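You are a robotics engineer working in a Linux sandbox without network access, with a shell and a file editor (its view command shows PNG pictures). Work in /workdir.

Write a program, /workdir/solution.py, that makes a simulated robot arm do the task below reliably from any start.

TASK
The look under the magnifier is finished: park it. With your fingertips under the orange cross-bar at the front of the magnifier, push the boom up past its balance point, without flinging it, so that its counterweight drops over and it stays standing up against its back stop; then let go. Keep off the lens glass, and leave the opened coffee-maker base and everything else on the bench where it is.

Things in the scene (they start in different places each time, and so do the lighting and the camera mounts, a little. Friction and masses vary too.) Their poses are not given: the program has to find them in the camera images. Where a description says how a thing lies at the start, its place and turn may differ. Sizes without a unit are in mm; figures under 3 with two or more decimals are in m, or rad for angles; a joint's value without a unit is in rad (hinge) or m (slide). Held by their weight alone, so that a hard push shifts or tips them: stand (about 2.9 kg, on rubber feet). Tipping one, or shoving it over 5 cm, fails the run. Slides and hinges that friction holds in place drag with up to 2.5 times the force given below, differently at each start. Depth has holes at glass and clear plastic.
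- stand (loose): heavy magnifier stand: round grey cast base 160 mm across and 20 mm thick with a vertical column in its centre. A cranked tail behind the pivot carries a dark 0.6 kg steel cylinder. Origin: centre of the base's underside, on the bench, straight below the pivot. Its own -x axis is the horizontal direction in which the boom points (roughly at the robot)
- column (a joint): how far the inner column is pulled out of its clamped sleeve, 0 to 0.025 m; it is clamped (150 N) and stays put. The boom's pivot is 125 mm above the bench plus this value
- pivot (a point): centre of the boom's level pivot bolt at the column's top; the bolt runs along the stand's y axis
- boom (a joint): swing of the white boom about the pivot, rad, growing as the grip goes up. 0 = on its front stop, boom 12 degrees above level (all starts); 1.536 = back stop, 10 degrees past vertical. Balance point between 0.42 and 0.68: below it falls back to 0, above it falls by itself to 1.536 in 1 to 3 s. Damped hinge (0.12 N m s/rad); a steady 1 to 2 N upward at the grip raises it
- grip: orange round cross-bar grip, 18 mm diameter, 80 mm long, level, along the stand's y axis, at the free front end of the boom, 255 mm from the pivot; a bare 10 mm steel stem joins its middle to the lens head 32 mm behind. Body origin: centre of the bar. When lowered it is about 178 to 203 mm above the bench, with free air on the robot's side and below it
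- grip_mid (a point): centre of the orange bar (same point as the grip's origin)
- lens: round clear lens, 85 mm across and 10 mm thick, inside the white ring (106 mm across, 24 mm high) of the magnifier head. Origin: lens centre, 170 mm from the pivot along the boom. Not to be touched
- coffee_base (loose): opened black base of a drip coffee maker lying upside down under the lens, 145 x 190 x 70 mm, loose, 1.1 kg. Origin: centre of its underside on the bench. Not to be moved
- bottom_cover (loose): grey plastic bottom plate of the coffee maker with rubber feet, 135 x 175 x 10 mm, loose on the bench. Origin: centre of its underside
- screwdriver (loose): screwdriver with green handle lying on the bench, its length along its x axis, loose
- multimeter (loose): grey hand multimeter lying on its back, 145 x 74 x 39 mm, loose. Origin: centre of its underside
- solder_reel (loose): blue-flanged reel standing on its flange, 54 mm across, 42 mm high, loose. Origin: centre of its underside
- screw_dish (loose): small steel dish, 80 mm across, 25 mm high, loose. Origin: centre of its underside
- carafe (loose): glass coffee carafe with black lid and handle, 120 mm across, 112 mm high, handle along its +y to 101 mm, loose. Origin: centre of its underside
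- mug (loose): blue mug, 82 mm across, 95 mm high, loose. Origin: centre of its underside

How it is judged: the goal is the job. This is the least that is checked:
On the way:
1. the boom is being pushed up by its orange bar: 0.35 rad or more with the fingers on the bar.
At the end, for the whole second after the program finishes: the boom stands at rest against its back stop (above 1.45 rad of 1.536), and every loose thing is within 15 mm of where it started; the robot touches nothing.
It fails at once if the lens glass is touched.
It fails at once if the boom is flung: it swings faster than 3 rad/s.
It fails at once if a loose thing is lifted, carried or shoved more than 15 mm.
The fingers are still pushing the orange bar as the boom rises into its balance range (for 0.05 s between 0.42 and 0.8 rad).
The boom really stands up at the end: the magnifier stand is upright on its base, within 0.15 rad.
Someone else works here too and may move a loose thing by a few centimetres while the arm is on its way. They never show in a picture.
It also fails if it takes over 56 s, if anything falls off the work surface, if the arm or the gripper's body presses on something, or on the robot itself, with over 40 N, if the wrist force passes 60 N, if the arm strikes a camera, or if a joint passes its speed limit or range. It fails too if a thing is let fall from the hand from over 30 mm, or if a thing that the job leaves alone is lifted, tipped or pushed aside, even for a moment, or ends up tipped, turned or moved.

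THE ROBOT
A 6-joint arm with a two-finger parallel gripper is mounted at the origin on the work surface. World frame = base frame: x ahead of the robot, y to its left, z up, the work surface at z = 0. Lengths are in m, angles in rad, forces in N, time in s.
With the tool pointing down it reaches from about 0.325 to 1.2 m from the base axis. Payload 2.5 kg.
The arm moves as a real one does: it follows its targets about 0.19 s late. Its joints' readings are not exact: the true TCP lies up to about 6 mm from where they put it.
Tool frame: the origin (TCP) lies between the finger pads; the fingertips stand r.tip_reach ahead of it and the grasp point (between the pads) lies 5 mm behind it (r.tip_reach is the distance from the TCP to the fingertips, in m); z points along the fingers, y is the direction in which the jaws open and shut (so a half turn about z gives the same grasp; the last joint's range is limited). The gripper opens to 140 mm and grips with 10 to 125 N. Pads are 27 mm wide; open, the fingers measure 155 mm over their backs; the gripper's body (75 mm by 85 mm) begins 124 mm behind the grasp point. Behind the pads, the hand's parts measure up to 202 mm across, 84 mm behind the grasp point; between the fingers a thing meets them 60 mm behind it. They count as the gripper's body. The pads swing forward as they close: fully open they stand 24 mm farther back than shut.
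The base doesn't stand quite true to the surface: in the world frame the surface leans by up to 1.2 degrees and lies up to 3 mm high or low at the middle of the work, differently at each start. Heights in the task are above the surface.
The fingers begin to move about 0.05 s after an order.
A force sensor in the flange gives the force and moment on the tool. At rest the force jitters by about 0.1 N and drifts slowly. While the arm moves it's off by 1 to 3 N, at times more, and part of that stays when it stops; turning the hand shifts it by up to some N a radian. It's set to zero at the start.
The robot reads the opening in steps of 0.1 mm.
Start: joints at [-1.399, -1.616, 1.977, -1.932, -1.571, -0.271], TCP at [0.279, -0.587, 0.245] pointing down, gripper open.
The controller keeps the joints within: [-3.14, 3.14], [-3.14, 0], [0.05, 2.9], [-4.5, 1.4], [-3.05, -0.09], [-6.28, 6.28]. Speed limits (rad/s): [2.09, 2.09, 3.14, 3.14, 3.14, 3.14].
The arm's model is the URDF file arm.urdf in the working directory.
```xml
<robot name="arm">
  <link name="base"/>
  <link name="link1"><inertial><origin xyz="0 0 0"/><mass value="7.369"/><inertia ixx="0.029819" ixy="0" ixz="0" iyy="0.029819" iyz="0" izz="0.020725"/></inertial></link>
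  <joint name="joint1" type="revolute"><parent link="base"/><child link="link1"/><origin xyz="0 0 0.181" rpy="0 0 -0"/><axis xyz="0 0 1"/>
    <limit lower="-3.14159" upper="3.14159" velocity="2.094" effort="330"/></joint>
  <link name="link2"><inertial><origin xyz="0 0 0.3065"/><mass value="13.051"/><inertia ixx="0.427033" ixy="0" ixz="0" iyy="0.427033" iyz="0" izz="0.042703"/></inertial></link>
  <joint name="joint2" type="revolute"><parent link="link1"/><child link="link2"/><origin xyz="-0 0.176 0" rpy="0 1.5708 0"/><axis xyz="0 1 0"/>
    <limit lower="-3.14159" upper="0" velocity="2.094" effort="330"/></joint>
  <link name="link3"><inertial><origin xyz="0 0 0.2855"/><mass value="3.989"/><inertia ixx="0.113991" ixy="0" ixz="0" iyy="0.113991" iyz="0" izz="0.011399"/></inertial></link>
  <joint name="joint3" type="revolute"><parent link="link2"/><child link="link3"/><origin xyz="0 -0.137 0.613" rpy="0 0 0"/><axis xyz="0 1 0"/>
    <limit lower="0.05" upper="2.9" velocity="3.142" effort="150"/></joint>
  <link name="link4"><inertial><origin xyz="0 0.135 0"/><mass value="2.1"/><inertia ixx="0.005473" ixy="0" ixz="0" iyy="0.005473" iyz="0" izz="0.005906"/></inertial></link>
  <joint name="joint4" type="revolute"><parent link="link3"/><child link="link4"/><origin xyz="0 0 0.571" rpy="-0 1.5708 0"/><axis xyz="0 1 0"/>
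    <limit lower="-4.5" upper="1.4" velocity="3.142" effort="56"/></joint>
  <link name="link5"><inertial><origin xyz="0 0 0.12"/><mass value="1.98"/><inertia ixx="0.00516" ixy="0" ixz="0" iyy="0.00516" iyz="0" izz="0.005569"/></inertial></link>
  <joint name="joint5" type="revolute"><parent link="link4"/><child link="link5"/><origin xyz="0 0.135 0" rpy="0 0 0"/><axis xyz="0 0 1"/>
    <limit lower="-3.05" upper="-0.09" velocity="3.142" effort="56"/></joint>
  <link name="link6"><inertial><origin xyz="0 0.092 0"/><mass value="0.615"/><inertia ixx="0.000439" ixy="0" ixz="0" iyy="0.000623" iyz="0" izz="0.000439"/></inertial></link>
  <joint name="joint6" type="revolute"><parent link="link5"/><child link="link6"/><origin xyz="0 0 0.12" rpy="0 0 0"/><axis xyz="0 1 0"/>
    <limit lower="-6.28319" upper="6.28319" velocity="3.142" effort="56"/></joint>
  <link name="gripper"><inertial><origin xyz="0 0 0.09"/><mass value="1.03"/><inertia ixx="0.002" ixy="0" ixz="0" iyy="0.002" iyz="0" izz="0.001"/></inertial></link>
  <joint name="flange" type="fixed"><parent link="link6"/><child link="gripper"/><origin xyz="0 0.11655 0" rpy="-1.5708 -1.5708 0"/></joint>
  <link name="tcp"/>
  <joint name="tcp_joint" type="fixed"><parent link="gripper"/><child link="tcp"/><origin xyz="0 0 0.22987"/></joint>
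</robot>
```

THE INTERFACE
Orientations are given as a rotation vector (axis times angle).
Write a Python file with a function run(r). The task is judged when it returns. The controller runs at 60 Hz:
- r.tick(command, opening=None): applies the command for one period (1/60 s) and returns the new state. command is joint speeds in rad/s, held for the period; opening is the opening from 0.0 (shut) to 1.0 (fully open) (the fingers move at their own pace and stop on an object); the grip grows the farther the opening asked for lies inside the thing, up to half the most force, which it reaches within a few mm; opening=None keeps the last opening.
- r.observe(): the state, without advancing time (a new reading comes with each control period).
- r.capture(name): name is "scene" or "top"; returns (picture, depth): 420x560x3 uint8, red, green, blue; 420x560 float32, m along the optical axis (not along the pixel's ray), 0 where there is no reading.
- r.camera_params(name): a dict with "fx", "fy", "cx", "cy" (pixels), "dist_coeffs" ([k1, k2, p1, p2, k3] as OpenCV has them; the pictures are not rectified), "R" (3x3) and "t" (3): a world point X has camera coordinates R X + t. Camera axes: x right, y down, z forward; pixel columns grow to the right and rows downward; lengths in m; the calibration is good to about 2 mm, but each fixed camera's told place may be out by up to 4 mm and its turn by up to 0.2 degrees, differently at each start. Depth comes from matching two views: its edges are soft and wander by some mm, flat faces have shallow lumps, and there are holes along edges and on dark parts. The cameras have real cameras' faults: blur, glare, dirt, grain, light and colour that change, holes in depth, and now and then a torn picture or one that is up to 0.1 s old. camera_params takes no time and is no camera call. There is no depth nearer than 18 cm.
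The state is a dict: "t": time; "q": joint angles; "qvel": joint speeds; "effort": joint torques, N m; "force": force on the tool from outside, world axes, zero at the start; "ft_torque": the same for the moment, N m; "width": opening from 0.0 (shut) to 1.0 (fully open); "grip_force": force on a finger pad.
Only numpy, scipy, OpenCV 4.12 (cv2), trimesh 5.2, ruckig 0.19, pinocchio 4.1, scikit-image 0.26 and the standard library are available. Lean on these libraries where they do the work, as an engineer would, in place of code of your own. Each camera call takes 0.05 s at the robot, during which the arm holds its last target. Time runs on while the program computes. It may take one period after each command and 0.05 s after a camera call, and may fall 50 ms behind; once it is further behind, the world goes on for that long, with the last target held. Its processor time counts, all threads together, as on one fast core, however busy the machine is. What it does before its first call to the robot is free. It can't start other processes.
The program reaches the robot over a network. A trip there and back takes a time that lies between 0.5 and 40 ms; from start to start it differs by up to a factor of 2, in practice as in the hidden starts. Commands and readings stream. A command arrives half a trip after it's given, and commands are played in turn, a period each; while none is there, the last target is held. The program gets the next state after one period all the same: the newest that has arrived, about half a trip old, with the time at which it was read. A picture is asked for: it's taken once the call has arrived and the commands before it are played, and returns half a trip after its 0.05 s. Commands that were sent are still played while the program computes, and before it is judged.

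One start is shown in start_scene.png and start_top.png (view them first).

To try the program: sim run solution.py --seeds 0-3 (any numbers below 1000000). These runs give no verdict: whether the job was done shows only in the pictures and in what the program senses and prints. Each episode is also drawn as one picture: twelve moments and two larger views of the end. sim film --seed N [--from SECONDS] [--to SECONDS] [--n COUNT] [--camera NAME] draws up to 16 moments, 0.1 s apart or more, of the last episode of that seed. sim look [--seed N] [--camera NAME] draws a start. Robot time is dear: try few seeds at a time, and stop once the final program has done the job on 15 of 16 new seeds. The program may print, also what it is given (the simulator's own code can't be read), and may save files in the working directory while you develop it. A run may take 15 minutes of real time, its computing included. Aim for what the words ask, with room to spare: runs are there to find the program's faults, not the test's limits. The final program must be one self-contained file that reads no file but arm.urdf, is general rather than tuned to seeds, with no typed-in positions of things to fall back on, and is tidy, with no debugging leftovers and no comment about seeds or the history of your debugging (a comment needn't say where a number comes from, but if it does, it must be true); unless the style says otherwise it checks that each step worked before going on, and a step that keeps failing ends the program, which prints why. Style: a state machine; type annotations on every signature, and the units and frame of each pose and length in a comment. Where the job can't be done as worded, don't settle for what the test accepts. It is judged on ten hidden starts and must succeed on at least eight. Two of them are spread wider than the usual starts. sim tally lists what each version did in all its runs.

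View /workdir/start_scene.png

View /workdir/start_top.png

```bash
cd /workdir; ls -la; sim --help; sim run --help; sim look --help; sim film --help; nproc
```

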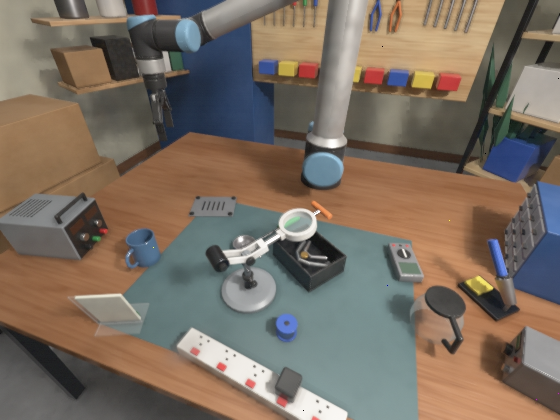

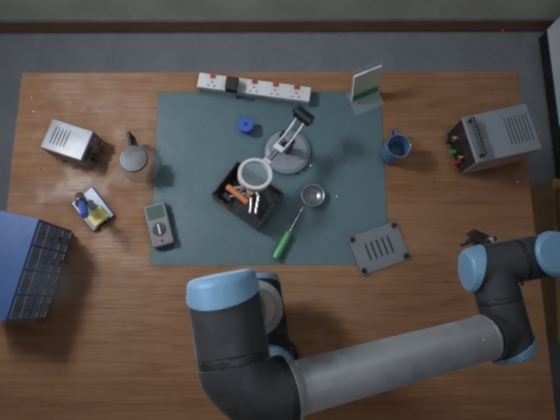

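```text
total 540
drwxr-xr-x  3 agent agent   4096 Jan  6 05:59 .
drwxr-xr-x 23 root  root    4096 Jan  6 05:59 ..
-rw-r--r--  1 agent agent   2862 Jan  1  1970 arm.urdf
drwxr-xr-x  2 agent agent   4096 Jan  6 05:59 pics
-rw-r--r--  1 agent agent 303480 Jan  1  1970 start_scene.png
-rw-r--r--  1 agent agent 228274 Jan  1  1970 start_top.png
usage: sim [-h] {run,look,film,tally} ...

positional arguments:
  {run,look,film,tally}

options:
  -h, --help            show this help message and exit
usage: sim run [-h] [--seeds SEEDS] [--film] program

positional arguments:
  program

options:
  -h, --help     show this help message and exit
  --seeds SEEDS
  --film
usage: sim look [-h] [--seed SEED] [--camera CAMERA]

options:
  -h, --help       show this help message and exit
  --seed SEED
  --camera CAMERA
usage: sim film [-h] [--seed SEED] [--from START] [--to STOP] [--n N]
                [--camera CAMERA]

options:
  -h, --help       show this help message and exit
  --seed SEED
  --from START
  --to STOP
  --n N
  --camera CAMERA
4
```

```bash
cd /workdir; mkdir -p dev data; cat > dev/grab.py <<'E'
import numpy as np, pickle, time, os
def run(r):
    out={'tip':r.tip_reach,'obs':r.observe()}
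    for n in ('scene','top'):
        out[n]={'p':r.camera_params(n),'f':[r.capture(n) for _ in range(4)]}
    k=len(os.listdir('/workdir/data'))
    pickle.dump(out,open(f'/workdir/data/g{k}.pkl','wb'))
    print(k,r.tip_reach,r.observe(),out['scene']['p'],out['top']['p'], [a for a in dir(r) if a[0]!='_'])
E
time sim run dev/grab.py --seeds 0-1; ls data pics; sim look --seed 3; sim tally
```

```text
seed 0: ran (1.84 s, 0.09 s of it while the program computed)
  peaks (forces smoothed over 0.04 s; joint_speed as a share of its limit): {'wrist_N': 0.03, 'joint_speed': 0.0}
  printed:
    1 0.014 {'t': 0.5417, 'q': array([-1.3990008 , -1.6162988 ,  1.97739964, -1.93190015, -1.57079984,
           -0.2709997 ]), 'qvel': array([ 3.60989445e-04, -8.96177832e-04, -5.93267707e-04,  1.19842308e-03,
           -5.33949939e-05, -1.08451794e-03]), 'effort': array([-4.15069251e-01, -3.90164927e+01, -4.48978198e+01, -4.29933056e+00,
           -5.58066875e-03,  3.56437307e-03]), 'force': array([-0.0251746 ,  0.04388323,  0.00833448]), 'ft_torque': array([0.01106609, 0.0056298 , 0.00960418]), 'grip_force': 0.0, 'width': 0.9996785714285713} {'fx': 290.65555555555557, 'fy': 290.65555555555557, 'cx': 279.5, 'cy': 209.5, 'dist_coeffs': array([ 0.001 , -0.0002,  0.    ,  0.    ,  0.    ]), 'R': array([[-0.2691314 ,  0.96295606,  0.0168499 ],
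           [ 0.60324976,  0.18218569, -0.77646514],
           [-0.75077162, -0.19880645, -0.6299349 ]]), 't': array([ 0.14984994, -0.18103295,  1.3977902 ])} {'fx': 469.06125000000003, 'fy': 469.06125000000003, 'cx': 279.5, 'cy': 209.5, 'dist_coeffs': array([0., 0., 0., 0., 0.]), 'R': array([[-0.02060013, -0.99970156, -0.01313128],
           [-0.979007  ,  0.02283414, -0.20254355],
           [ 0.20278294,  0.00868319, -0.97918521]]), 't': array([-0.02800022,  0.50758795,  1.4896145 ])} ['IKError', 'camera_params', 'capture', 'observe', 'tick', 'tip_reach']
seed 1: ran (1.86 s, 0.08 s of it while the program computed)
  peaks (forces smoothed over 0.04 s; joint_speed as a share of its limit): {'wrist_N': 0.02, 'joint_speed': 0.0}
  printed:
    0 0.014 {'t': 0.5583, 'q': array([-1.39899809, -1.61629859,  1.97740153, -1.9318997 , -1.57080151,
           -0.27100192]), 'qvel': array([-1.45400773e-03, -4.81020499e-04,  9.11720938e-04,  1.59028854e-03,
            8.17159523e-05,  1.84758239e-04]), 'effort': array([ 6.20448283e-01, -3.97484163e+01, -4.47566488e+01, -4.27723376e+00,
            5.01464277e-02,  7.53016941e-03]), 'force': array([-0.06319762,  0.22781904,  0.30731753]), 'ft_torque': array([ 0.00846269, -0.00793562, -0.00201223]), 'grip_force': 0.0, 'width': 0.9996785714285713} {'fx': 290.65555555555557, 'fy': 290.65555555555557, 'cx': 279.5, 'cy': 209.5, 'dist_coeffs': array([ 0.001 , -0.0002,  0.    ,  0.    ,  0.    ]), 'R': array([[-0.22946981,  0.97327898,  0.00846422],
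           [ 0.57840223,  0.14335366, -0.80305703],
           [-0.7828119 , -0.17938162, -0.59584206]]), 't': array([ 0.12519387, -0.17243786,  1.38476937])} {'fx': 469.06125000000003, 'fy': 469.06125000000003, 'cx': 279.5, 'cy': 209.5, 'dist_coeffs': array([0., 0., 0., 0., 0.]), 'R': array([[-0.03686452, -0.99930668, -0.00521197],
           [-0.98074885,  0.03717976, -0.19170122],
           [ 0.19176209, -0.00195534, -0.98143949]]), 't': array([-0.00809517,  0.50515584,  1.51782825])} ['IKError', 'camera_params', 'capture', 'observe', 'tick', 'tip_reach']
2 run
data:
g0.pkl
g1.pkl

pics:
picture: /workdir/pics/look_1.png
version 1, dev/grab.py: 2 runs, on seeds 0-1; peak wrist force 0 N, highest fall 0 mm, largest shift of a thing to be left alone 0 mm
The program as it stands hasn't run.

real	0m30.332s
user	0m0.054s
sys	0m0.000s
```

```bash
cd /workdir; sed -i "s|k=len(os.listdir('/workdir/data'))|k='%05d'%(abs(out['top']['p']['t'][0])*1e7%1e5)|" dev/grab.py; sim run dev/grab.py --seeds 2-9 | grep -E "^seed|^    [0-9]{5}" | cut -c1-60; ls data pics . ; cat > dev/show.py <<'E'
import pickle,glob,cv2,numpy as np
for n,box in(('scene',(130,130,430,370)),('top',(130,60,430,300))):
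    ims=[]
    for f in sorted(glob.glob('data/g*.pkl')):
        d=pickle.load(open(f,'rb'))
        im=d[n]['f'][0][0][box[1]:box[3],box[0]:box[2],::-1]
        im=cv2.resize(im,None,fx=1.6,fy=1.6,interpolation=cv2.INTER_CUBIC); cv2.putText(im,f[5:-4],(5,20),0,.6,(255,255,255),2); ims.append(im)
    while len(ims)%4: ims.append(ims[0]*0)
    cv2.imwrite(f'pics/all_{n}.png',np.vstack([np.hstack(ims[i:i+4]) for i in range(0,len(ims),4)]))
E
python3 dev/show.py
```

View /workdir/pics/all_scene.png

View /workdir/pics/all_top.png

View /workdir/pics/look_1.png

```text
seed 2: ran (1.91 s, 0.15 s of it while the program computed
    26617 0.014 {'t': 0.6083, 'q': array([-1.39899926, -1.61
seed 3: ran (1.99 s, 0.22 s of it while the program computed
    22938 0.014 {'t': 0.6917, 'q': array([-1.39900043, -1.61
seed 4: ran (1.92 s, 0.12 s of it while the program computed
    44439 0.014 {'t': 0.6167, 'q': array([-1.39900009, -1.61
seed 5: ran (1.97 s, 0.2 s of it while the program computed)
    75939 0.014 {'t': 0.675, 'q': array([-1.39900229, -1.616
seed 6: ran (1.78 s)
    39339 0.014 {'t': 0.4833, 'q': array([-1.39900248, -1.61
seed 7: ran (1.81 s, 0.06 s of it while the program computed
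    95078 0.014 {'t': 0.5083, 'q': array([-1.39900084, -1.61
seed 8: ran (2.02 s, 0.27 s of it while the program computed
    15151 0.014 {'t': 0.725, 'q': array([-1.39900037, -1.616
seed 9: ran (1.78 s)
    09399 0.014 {'t': 0.4833, 'q': array([-1.39900171, -1.61
.:
arm.urdf
data
dev
pics
start_scene.png
start_top.png

data:
g0.pkl
g09399.pkl
g1.pkl
g15151.pkl
g22938.pkl
g26617.pkl
g39339.pkl
g44439.pkl
g75939.pkl
g95078.pkl

pics:
look_1.png
```

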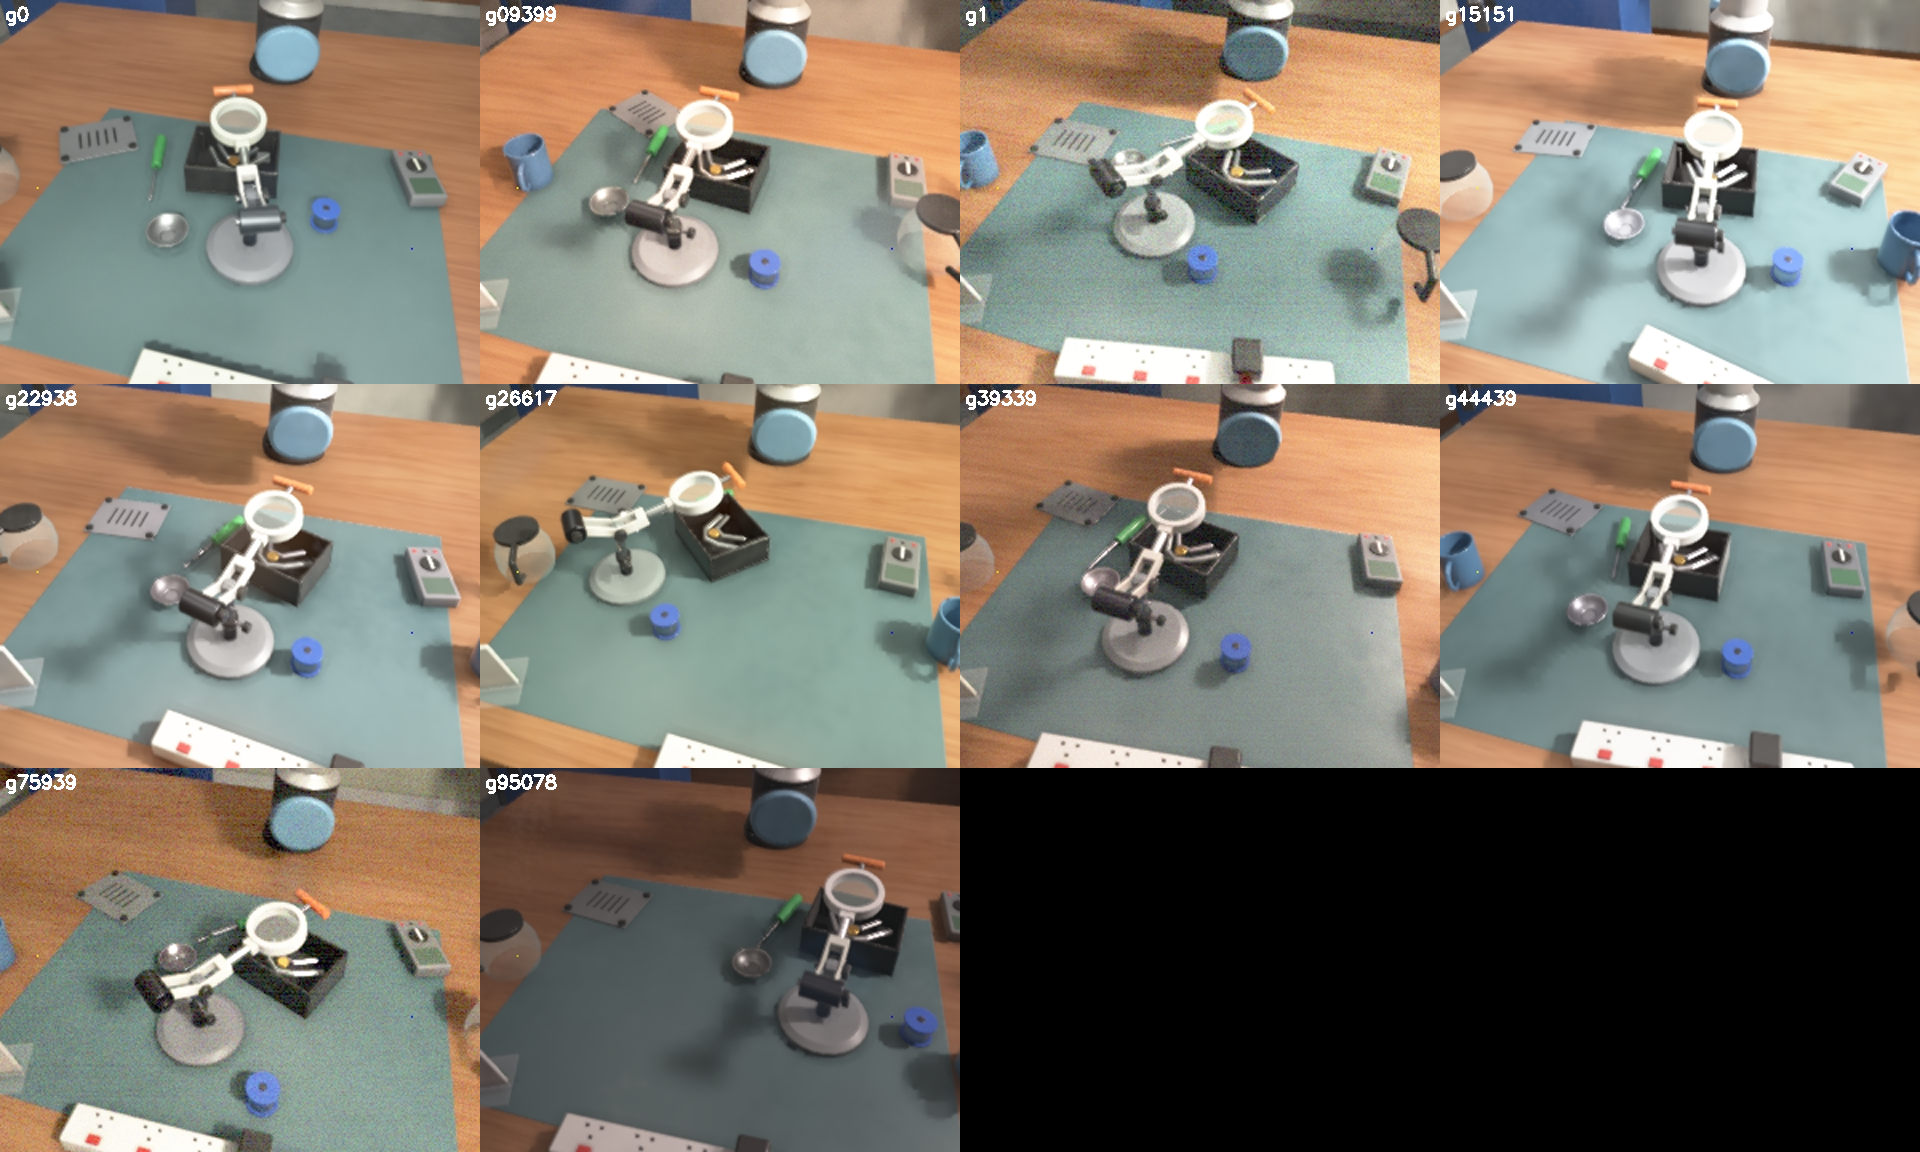

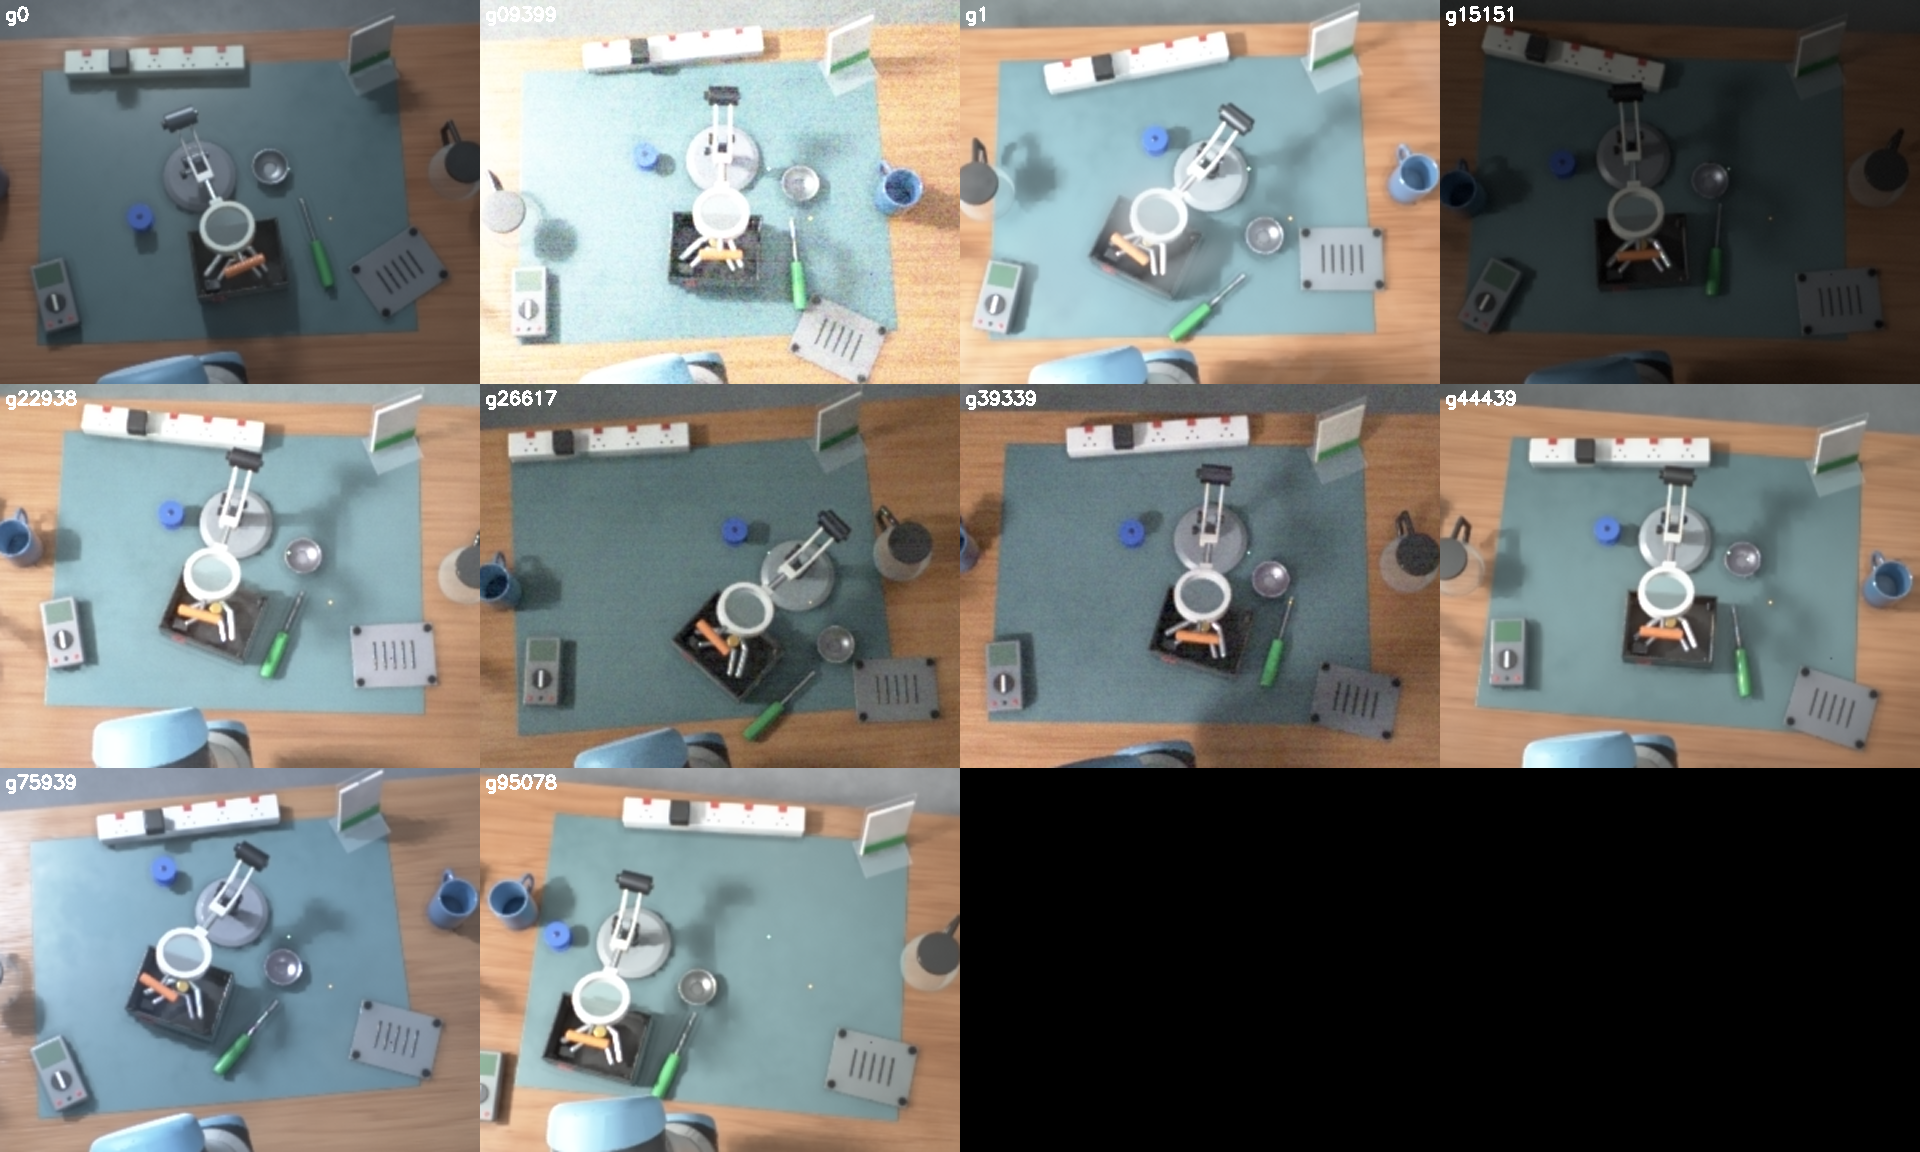

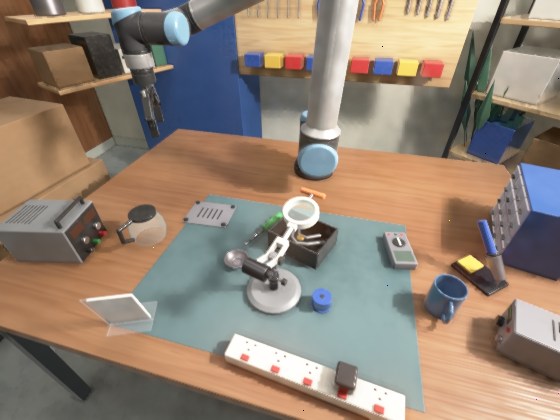

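```bash
cd /workdir; cat > dev/hm.py <<'E'
import pickle,glob,cv2,numpy as np
def cloud(p,d):
    v,u=np.mgrid[:420,:560]
    X=np.stack([(u-p['cx'])/p['fx']*d,(v-p['cy'])/p['fy']*d,d],-1)
    return (X-p['t'])@p['R']
if __name__=='__main__':
  for n,box in(('scene',(130,130,430,370)),('top',(130,60,430,300))):
    ims=[]
    for f in sorted(glob.glob('data/g*.pkl')):
        d=pickle.load(open(f,'rb'))
        dep=d[n]['f'][0][1]
        W=cloud(d[n]['p'],dep)
        im=cv2.applyColorMap(np.clip((W[...,2]+.02)/.28*255,0,255).astype(np.uint8),cv2.COLORMAP_TURBO); im[dep==0]=0
        im=im[box[1]:box[3],box[0]:box[2]]
        im=cv2.resize(im,None,fx=1.6,fy=1.6,interpolation=cv2.INTER_NEAREST); cv2.putText(im,f[5:-4],(5,20),0,.6,(255,255,255),2); ims.append(im)
        p=d[n]['p'];print(n,-p['R'].T@p['t'])
    while len(ims)%4: ims.append(ims[0]*0)
    cv2.imwrite(f'pics/hm_{n}.png',np.vstack([np.hstack(ims[i:i+4]) for i in range(0,len(ims),4)]))
E
python3 dev/hm.py
```

View /workdir/pics/hm_scene.png

View /workdir/pics/hm_top.png

```text
scene [1.2124806  0.15127321 0.68556673]
scene [1.21687214 0.18571461 0.69438684]
scene [1.19895862 0.16657241 0.73742609]
scene [1.23434224 0.17324973 0.68956954]
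scene [1.20276733 0.15923319 0.73486905]
scene [1.21550267 0.17068377 0.72442802]
scene [1.21047689 0.16304191 0.71886657]
scene [1.22253215 0.19155371 0.71361724]
scene [1.20444844 0.14817598 0.7229938 ]
scene [1.18497244 0.1462639  0.70710329]
top [ 0.20407067 -0.02390326  1.58645339]
top [ 0.20810827 -0.0151492   1.58784483]
top [ 0.19428693 -0.05251681  1.56104948]
top [ 0.21912636 -0.0129546   1.57804901]
top [ 0.17025372 -0.03343889  1.57725774]
top [ 0.1817588  -0.03021247  1.58486888]
top [ 0.23877314 -0.04567506  1.57867972]
top [ 0.19861367 -0.03207783  1.59015877]
top [ 0.18913822 -0.04075034  1.57103942]
top [ 0.16277971 -0.05882275  1.56218146]
```

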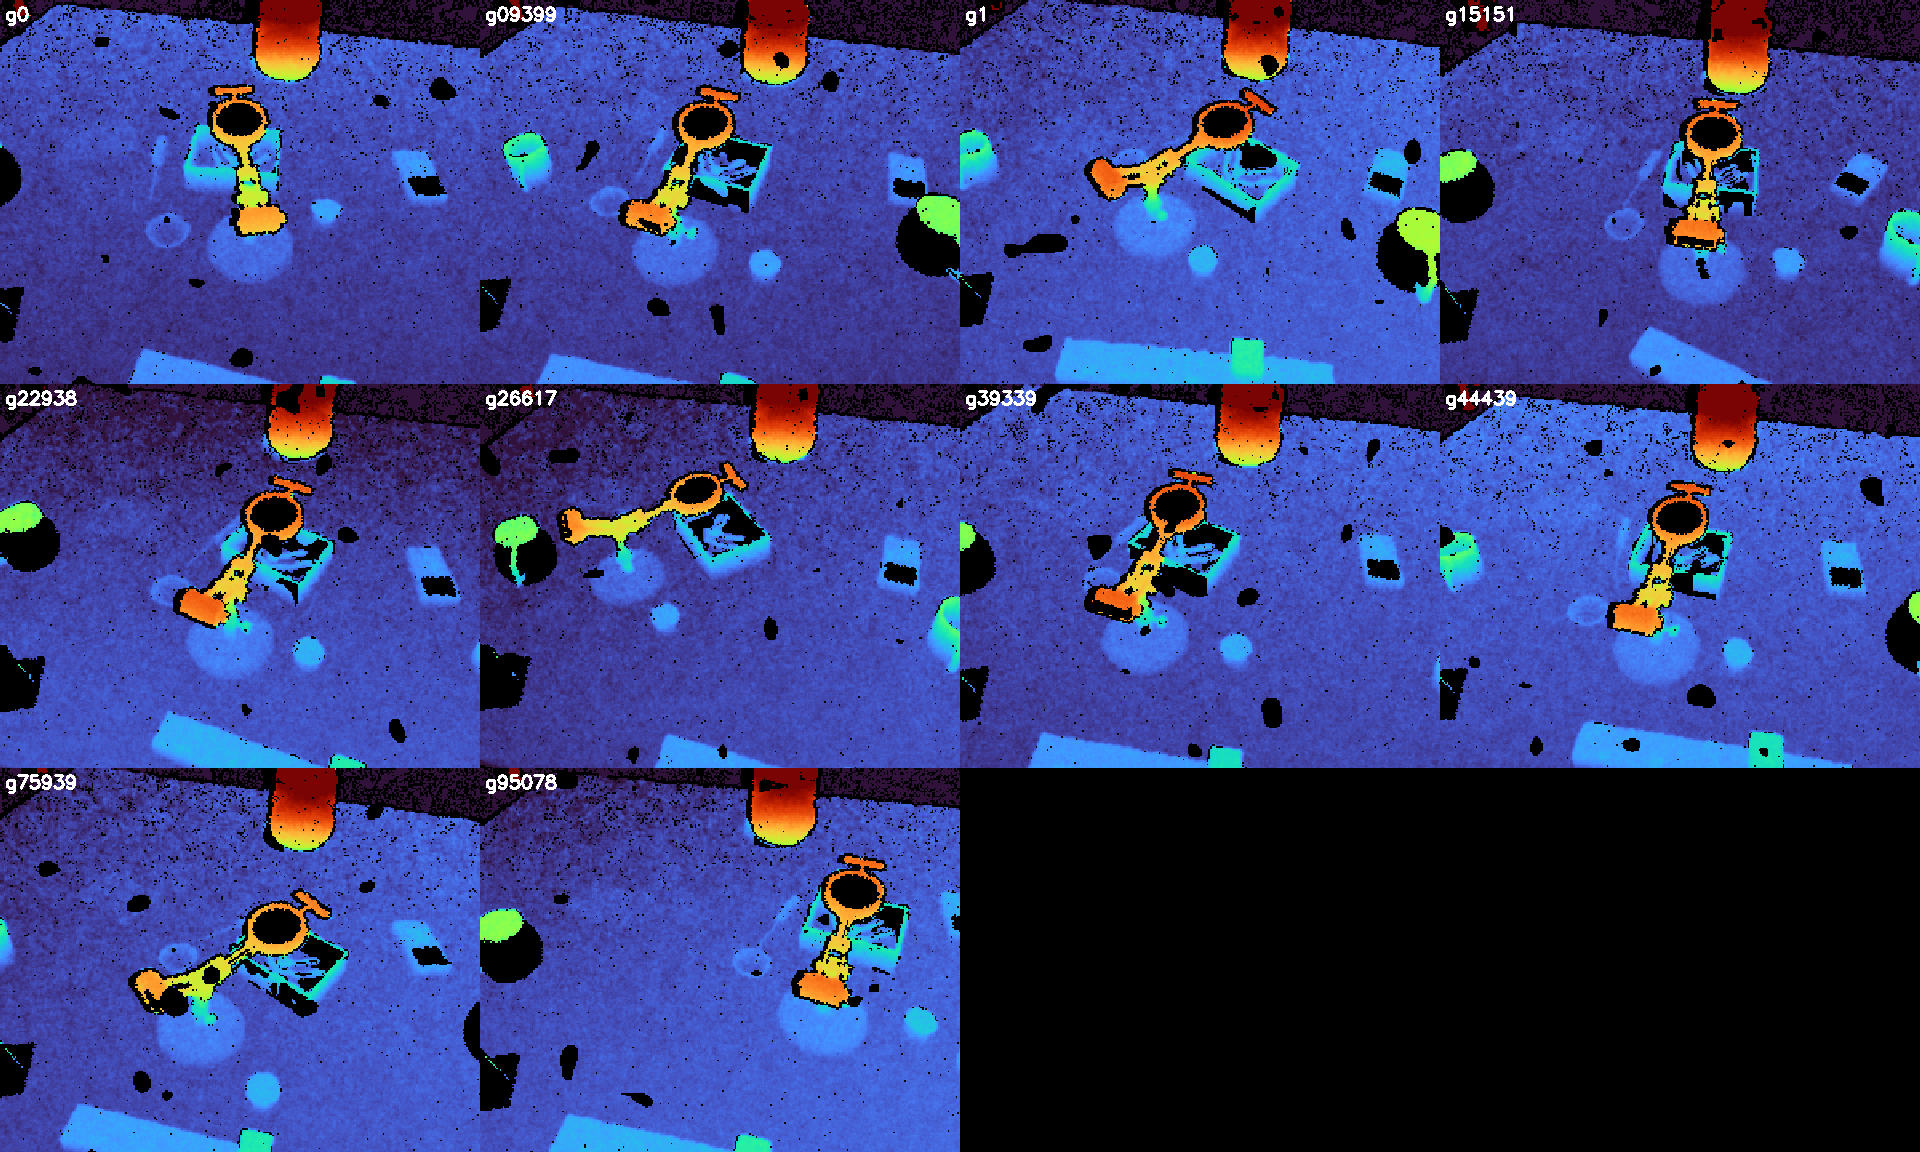

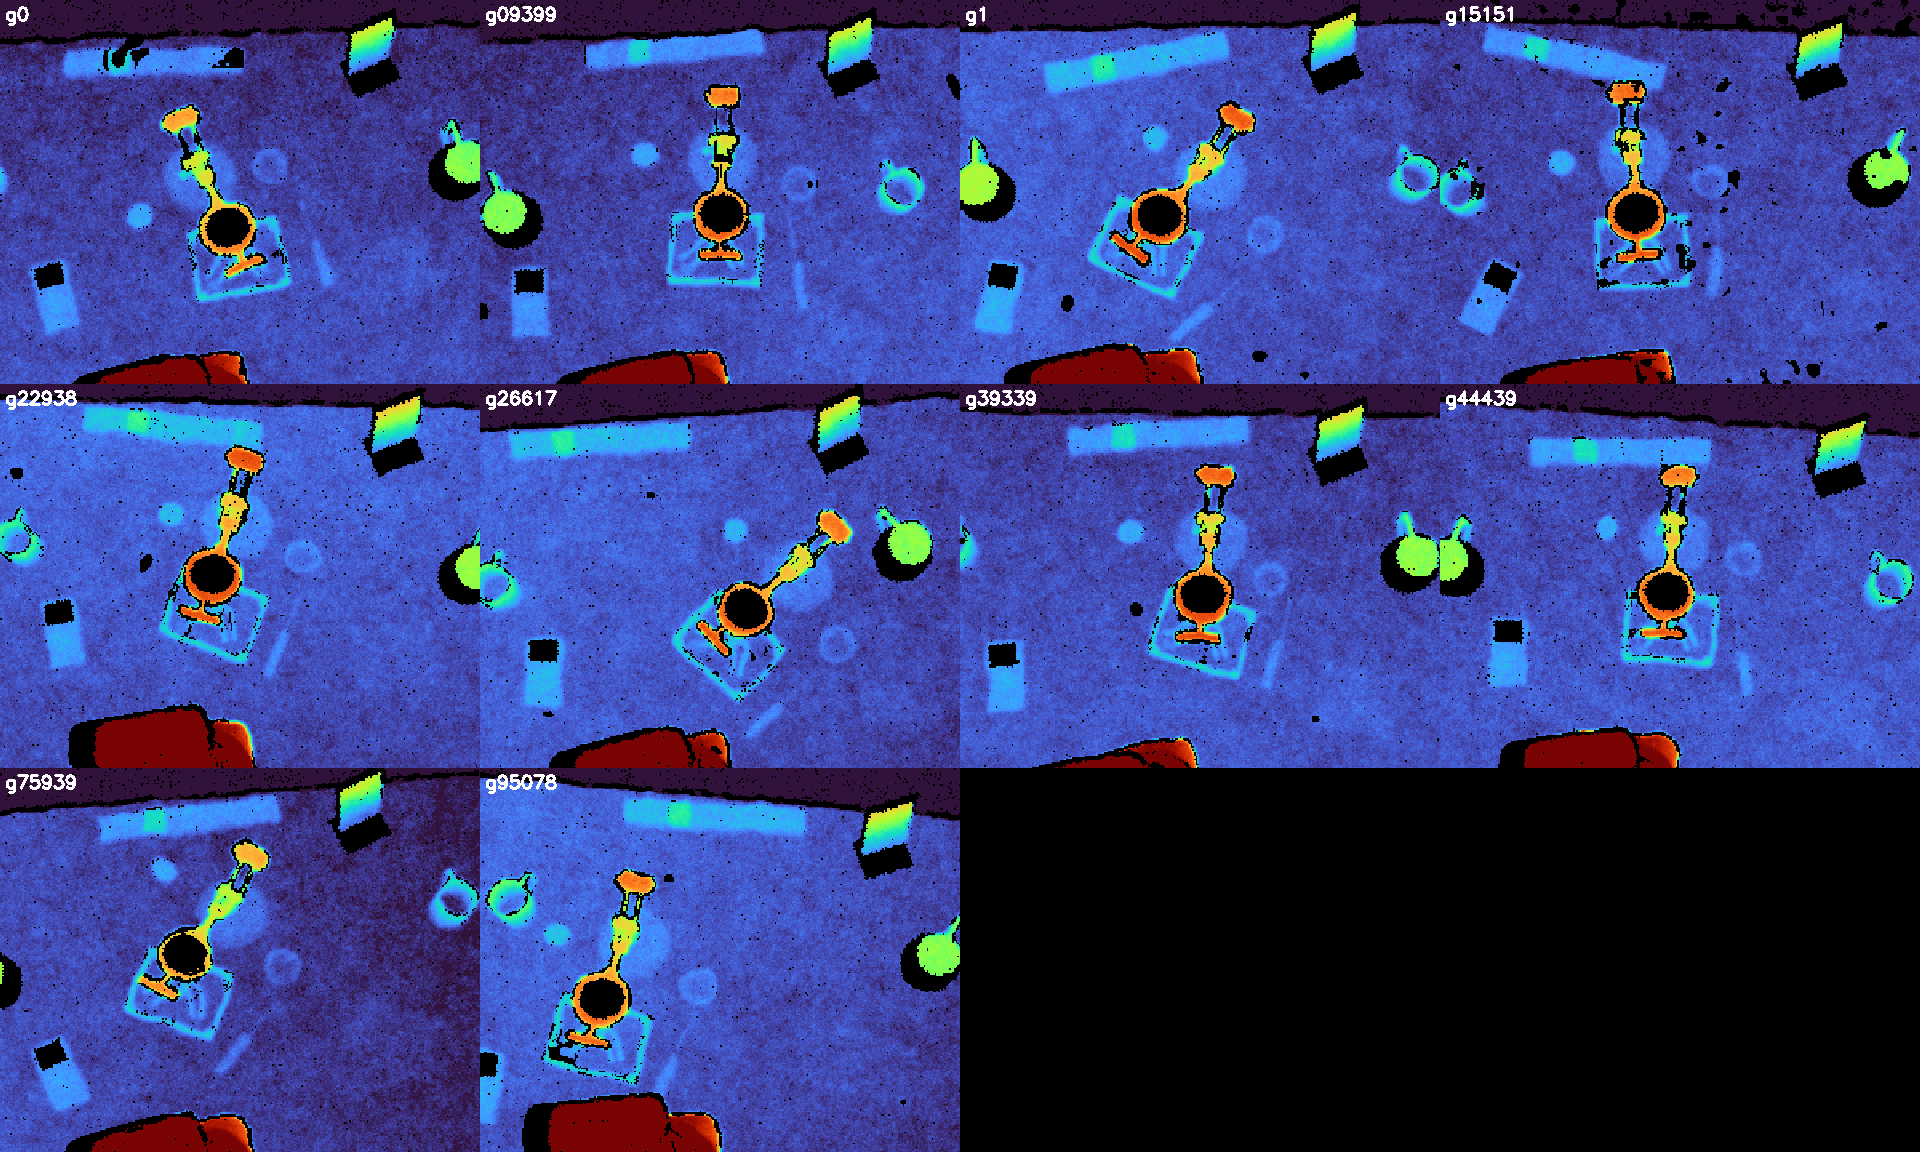

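```bash
cd /workdir; cat > dev/canon.py <<'E'
import pickle,glob,cv2,numpy as np,time,sys
sys.path.insert(0,'dev')
from hm import cloud
from scipy.optimize import least_squares
import matplotlib
E
python3 -c "import matplotlib" ; cat > dev/canon.py <<'E'
import pickle,glob,cv2,numpy as np,time,sys
sys.path.insert(0,'dev')
from hm import cloud
from scipy.optimize import least_squares
a=np.radians(12)
def local(P,x):
    c,s=np.cos(x[3]),np.sin(x[3]); d=P-x[:3]
    return np.stack([d[:,0]*c+d[:,1]*s,-d[:,0]*s+d[:,1]*c,d[:,2]],1)
def sdf(L):
    u=-L[:,0]*np.cos(a)+L[:,2]*np.sin(a); w=L[:,0]*np.sin(a)+L[:,2]*np.cos(a); y=L[:,1]
    def box(p,q): return np.hypot(np.maximum(p,0),np.maximum(q,0))+np.minimum(np.maximum(p,q),0)
    bar=box(np.hypot(u-.255,w)-.009,abs(y)-.04)
    ring=box(abs(np.hypot(u-.17,y)-.04775)-.00525,abs(w)-.012)
    stem=box(np.hypot(y,w)-.006,abs(u-.08)-.04)
    return np.minimum(np.minimum(bar,ring),stem),u
allp={'top':[],'scene':[]}
for f in sorted(glob.glob('data/g*.pkl')):
    d=pickle.load(open(f,'rb')); C={}
    for n in('top','scene'):
        D=np.stack([x[1] for x in d[n]['f']]); dep=np.median(D,0)*(D>0).all(0)
        W=cloud(d[n]['p'],dep)[dep>0]
        B=W[(abs(W[:,2])<.025)&(W[:,0]>.3)&(W[:,0]<.9)&(abs(W[:,1])<.5)]
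        A=np.c_[B[:,:2]-[.6,0],np.ones(len(B))];k=np.ones(len(B),bool)
        for i in range(5):
            pl=np.linalg.lstsq(A[k],B[k,2],rcond=None)[0]; e=B[:,2]-A@pl;k=abs(e)<2*e[k].std()
        print('   ',n,(pl*1000).round(1),e[k].std().round(4))
        C[n]=W[(W[:,0]>.3)&(W[:,0]<1)&(abs(W[:,1])<.4)&(W[:,2]<.3)]
    P=C['top'];P=P[(P[:,2]>.15)&(P[:,2]<.24)]
    best=None
    for p in P[::15]:
      for yaw in np.arange(-1,1,.1):
        x=np.array([p[0]+.25*np.cos(yaw),p[1]+.25*np.sin(yaw),p[2]-.06,yaw])
        s=(abs(sdf(local(P,x))[0])<.008).sum()
        if best is None or s>best[0]:best=(s,x)
    for n in('top','scene'):
        x=best[1];P=C[n]
        for i in range(3):
            s,u=sdf(local(P,x));Q=P[(s<.02)&(u>.1)]
            x=least_squares(lambda x:sdf(local(Q,x))[0],x,loss='cauchy',f_scale=.003).x
        bar=x[:3]+[-.2494*np.cos(x[3]),-.2494*np.sin(x[3]),.053]
        print(f,n,x.round(3),'bar',bar.round(4),'r %.3f rel %.2f'%(np.hypot(*bar[:2]),x[3]-np.arctan2(bar[1],bar[0])),len(Q))
        allp[n].append(local(P,x))
ims=[]
for n in allp:
    L=np.vstack(allp[n]);L=L[(abs(L[:,1])<.06)&(abs(L[:,0]+.05)<.3)]
    im=np.zeros((660,1200),np.float32)
    np.add.at(im,(np.clip(250-L[:,2]*2000,0,659).astype(int)-0,np.clip(700+L[:,0]*2000,0,1199).astype(int)),1)
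    L=L[L[:,2]>-.03]
    im2=np.zeros((260,1200),np.float32)
    np.add.at(im2,(np.clip(130-L[:,1]*2000,0,259).astype(int),np.clip(700+L[:,0]*2000,0,1199).astype(int)),1)
    im=np.vstack([im[50:570],im2]);im=cv2.cvtColor(np.clip(im*130,0,255).astype(np.uint8),8)
    im[:,::100,2]=120;im[:520:100,:,2]=120;ims.append(im)
cv2.imwrite('pics/canon.png',np.vstack(ims))
E
python3 dev/canon.py
```

View /workdir/pics/canon.png

```text
    top [-19.9   0.2  -1.9] 0.0024
    scene [-17.5  -1.1  -1.9] 0.0013
data/g0.pkl top [0.662 0.06  0.131 0.409] bar [ 0.433  -0.0389  0.1841] r 0.435 rel 0.50 239
data/g0.pkl scene [0.67  0.049 0.131 0.405] bar [ 0.4405 -0.049   0.1839] r 0.443 rel 0.52 396
    top [-13.9  -7.8   0.1] 0.0024
    scene [-12.9  -4.6  -1.6] 0.0013
data/g09399.pkl top [ 0.708 -0.024  0.14   0.043] bar [ 0.4592 -0.0349  0.1928] r 0.460 rel 0.12 259
data/g09399.pkl scene [ 0.709 -0.048  0.139 -0.098] bar [ 0.4608 -0.0238  0.1925] r 0.461 rel -0.05 379
    top [-1.  10.4  6.3] 0.0024
    scene [-4.8 12.8  6.9] 0.0014
data/g1.pkl top [ 0.653 -0.074  0.151 -0.74 ] bar [0.4685 0.0942 0.2039] r 0.478 rel -0.94 394
data/g1.pkl scene [ 0.654 -0.069  0.152 -0.705] bar [0.4645 0.0929 0.2052] r 0.474 rel -0.90 417
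    top [-8.3 -3.7  0.4] 0.0023
    scene [-6.  -4.8 -3.1] 0.0013
data/g15151.pkl top [0.697 0.05  0.145 0.052] bar [0.4476 0.0372 0.1983] r 0.449 rel -0.03 406
data/g15151.pkl scene [0.699 0.064 0.142 0.157] bar [0.4525 0.0252 0.1951] r 0.453 rel 0.10 369
    top [17.9  2.9  8.1] 0.0024
    scene [19.4  4.   0.5] 0.0014
data/g22938.pkl top [ 0.715  0.003  0.151 -0.225] bar [0.4714 0.0585 0.2035] r 0.475 rel -0.35 443
data/g22938.pkl scene [ 0.711 -0.002  0.146 -0.283] bar [0.472  0.0678 0.1987] r 0.477 rel -0.43 383
    top [ 3.8 12.6  6.7] 0.0023
    scene [ 1.4 16.1 -1.2] 0.0014
data/g26617.pkl top [ 0.61  -0.22   0.143 -0.852] bar [ 0.4461 -0.032   0.1958] r 0.447 rel -0.78 341
data/g26617.pkl scene [ 0.61  -0.211  0.136 -0.85 ] bar [ 0.4456 -0.0242  0.189 ] r 0.446 rel -0.80 306
    top [-15.8   1.9   2.8] 0.0024
    scene [-13.7   4.3   2.5] 0.0013
data/g39339.pkl top [ 0.71  -0.06   0.152 -0.092] bar [ 0.4616 -0.0371  0.205 ] r 0.463 rel -0.01 353
data/g39339.pkl scene [ 0.712 -0.06   0.152 -0.086] bar [ 0.4636 -0.0383  0.2048] r 0.465 rel -0.00 369
    top [-14.4  -3.1   4.6] 0.0024
    scene [-16.   -4.9   6.4] 0.0014
data/g44439.pkl top [ 0.713 -0.002  0.143 -0.088] bar [0.4641 0.0202 0.1961] r 0.465 rel -0.13 393
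data/g44439.pkl scene [ 0.719  0.005  0.146 -0.054] bar [0.4696 0.0182 0.1985] r 0.470 rel -0.09 403
    top [-2.4 17.1 -3.9] 0.0024
    scene [-3.5 14.2  4.1] 0.0014
data/g75939.pkl top [ 0.73  -0.036  0.122 -0.608] bar [0.5254 0.1069 0.175 ] r 0.536 rel -0.81 290
data/g75939.pkl scene [ 0.725 -0.043  0.13  -0.652] bar [0.5265 0.1086 0.183 ] r 0.538 rel -0.86 313
    top [10.6 15.9  5.9] 0.0023
    scene [ 6.6 15.4  6.8] 0.0013
data/g95078.pkl top [ 0.639  0.178  0.138 -0.215] bar [0.3949 0.2312 0.1913] r 0.458 rel -0.74 389
data/g95078.pkl scene [ 0.641  0.181  0.139 -0.214] bar [0.3974 0.2345 0.1925] r 0.461 rel -0.75 439
Traceback (most recent call last):
  File "<string>", line 1, in <module>
    import matplotlib
ModuleNotFoundError: No module named 'matplotlib'
```

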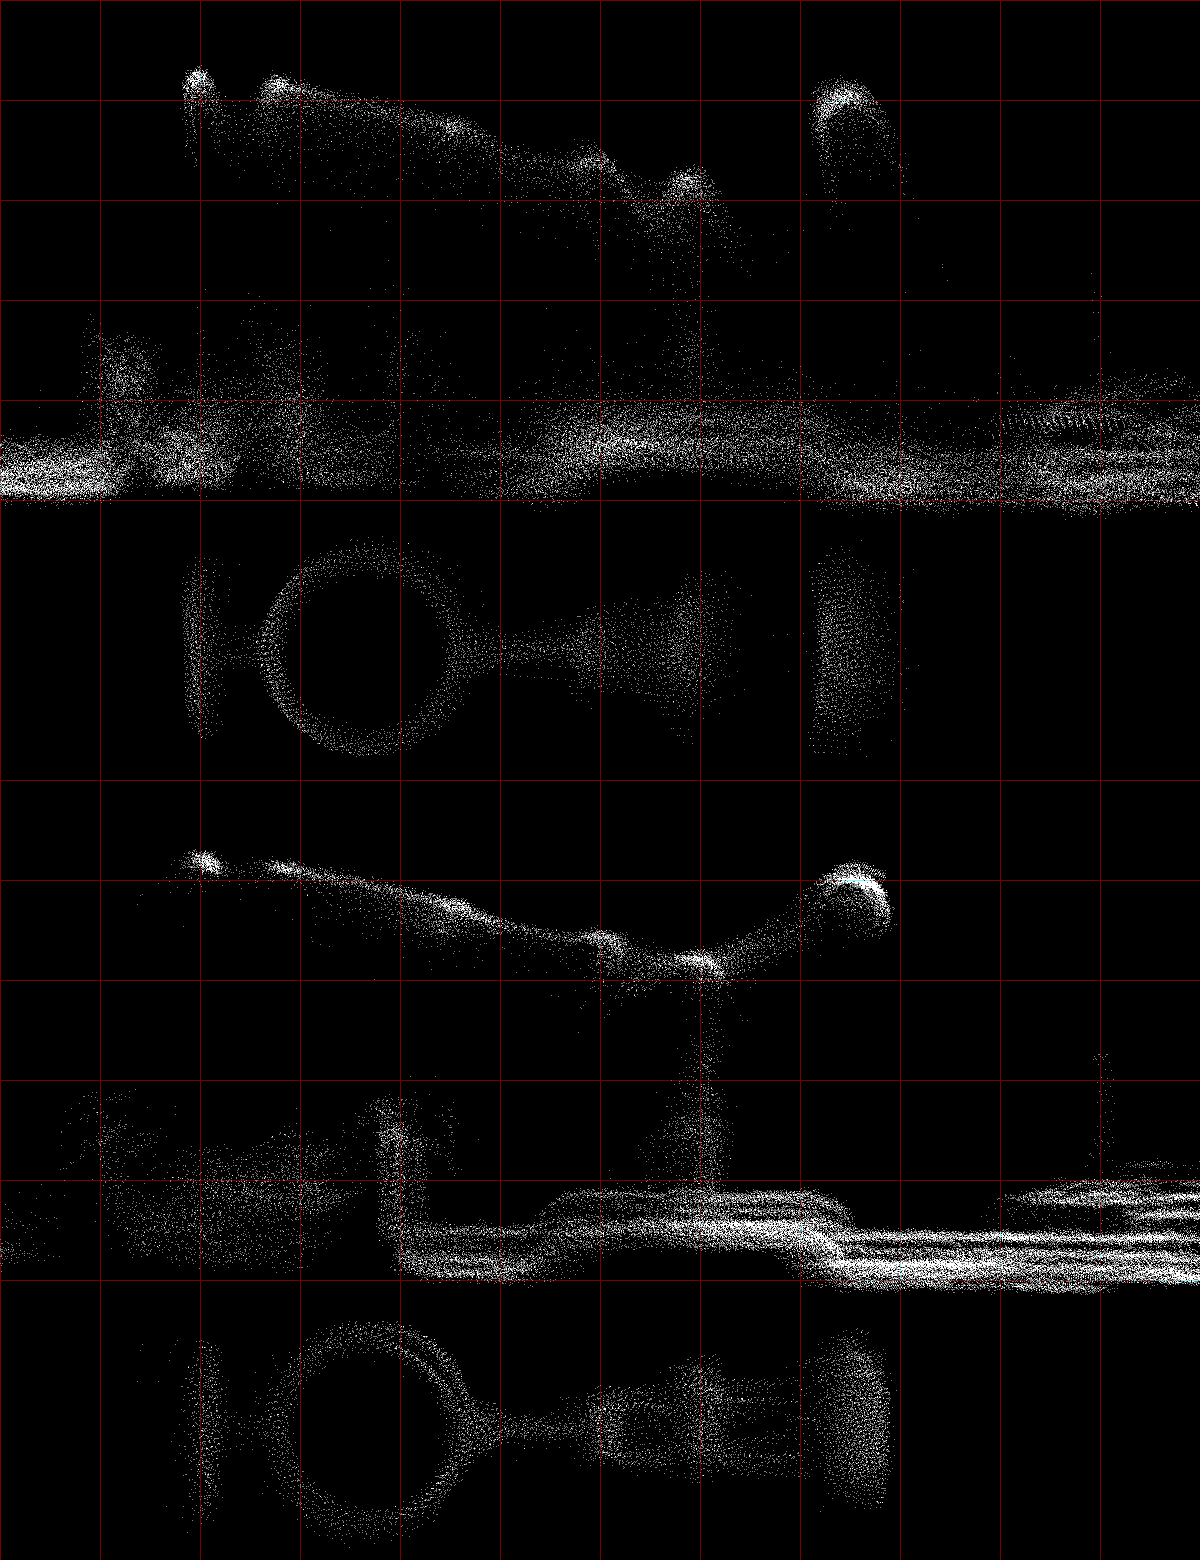

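```bash
cd /workdir; cat > dev/cw.py <<'E'
import pickle,glob,cv2,numpy as np,sys
src=open('dev/canon.py').read().split("ims=[]")[0].replace("print(","(lambda *a:0)(")
exec(src)
for n in allp:
  for L in allp[n]:
    Q=L[(L[:,0]>.05)&(L[:,0]<.11)&(L[:,2]>.025)&(abs(L[:,1])<.06)]
    y0=np.median(Q[:,1]); lo,hi=np.percentile(Q[:,1],[1,99]);Q=Q[abs(Q[:,1]-y0)<.022]
    s=least_squares(lambda x:np.hypot(Q[:,0]-x[0],Q[:,2]-x[1])-.02,[.075,.03],loss='cauchy',f_scale=.002)
    print(n,(s.x*1000).round(1),round((hi-lo)*1000),len(Q))
d=pickle.load(open('data/g0.pkl','rb'))
im=np.zeros((1000,1100),np.float32)
for n in('top','scene'):
    dep=d[n]['f'][0][1];W=cloud(d[n]['p'],dep)[dep>0];W=W[(W[:,2]>-.05)&(W[:,0]>-1.25)&(abs(W[:,1])<1.35)&(W[:,0]<1.2)]
    np.maximum.at(im,((500-W[:,0]*400).astype(int).clip(0,999),(550-W[:,1]*400).astype(int)),W[:,2]+.06)
im=cv2.dilate(im,np.ones((3,3)))
o=cv2.applyColorMap(np.clip(im/.8*255,0,255).astype(np.uint8),cv2.COLORMAP_TURBO);o[100::200]=255;o[:,150::200]=255
cv2.imwrite('pics/map.png',o)
E
python3 dev/cw.py
```

View /workdir/pics/map.png

```text
top [79.3 29.2] 60 119
top [73.3 31.9] 54 127
top [78.1 33.5] 61 146
top [70.4 32.6] 54 78
top [73.  37.8] 66 149
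top [75.3 31. ] 57 142
top [72.  27.5] 64 85
top [73.5 30.4] 60 134
top [77.4 31.5] 64 139
top [76.5 35.4] 62 130
scene [74.1 29.5] 66 280
scene [67.6 31.8] 65 197
scene [75.1 29.7] 64 219
scene [73.6 33.4] 66 223
scene [77.8 37. ] 66 199
scene [79.  29.7] 67 106
scene [77.5 29.8] 65 149
scene [68.9 30.5] 65 287
scene [76.8 30.7] 57 150
scene [71.2 35.7] 65 303
```

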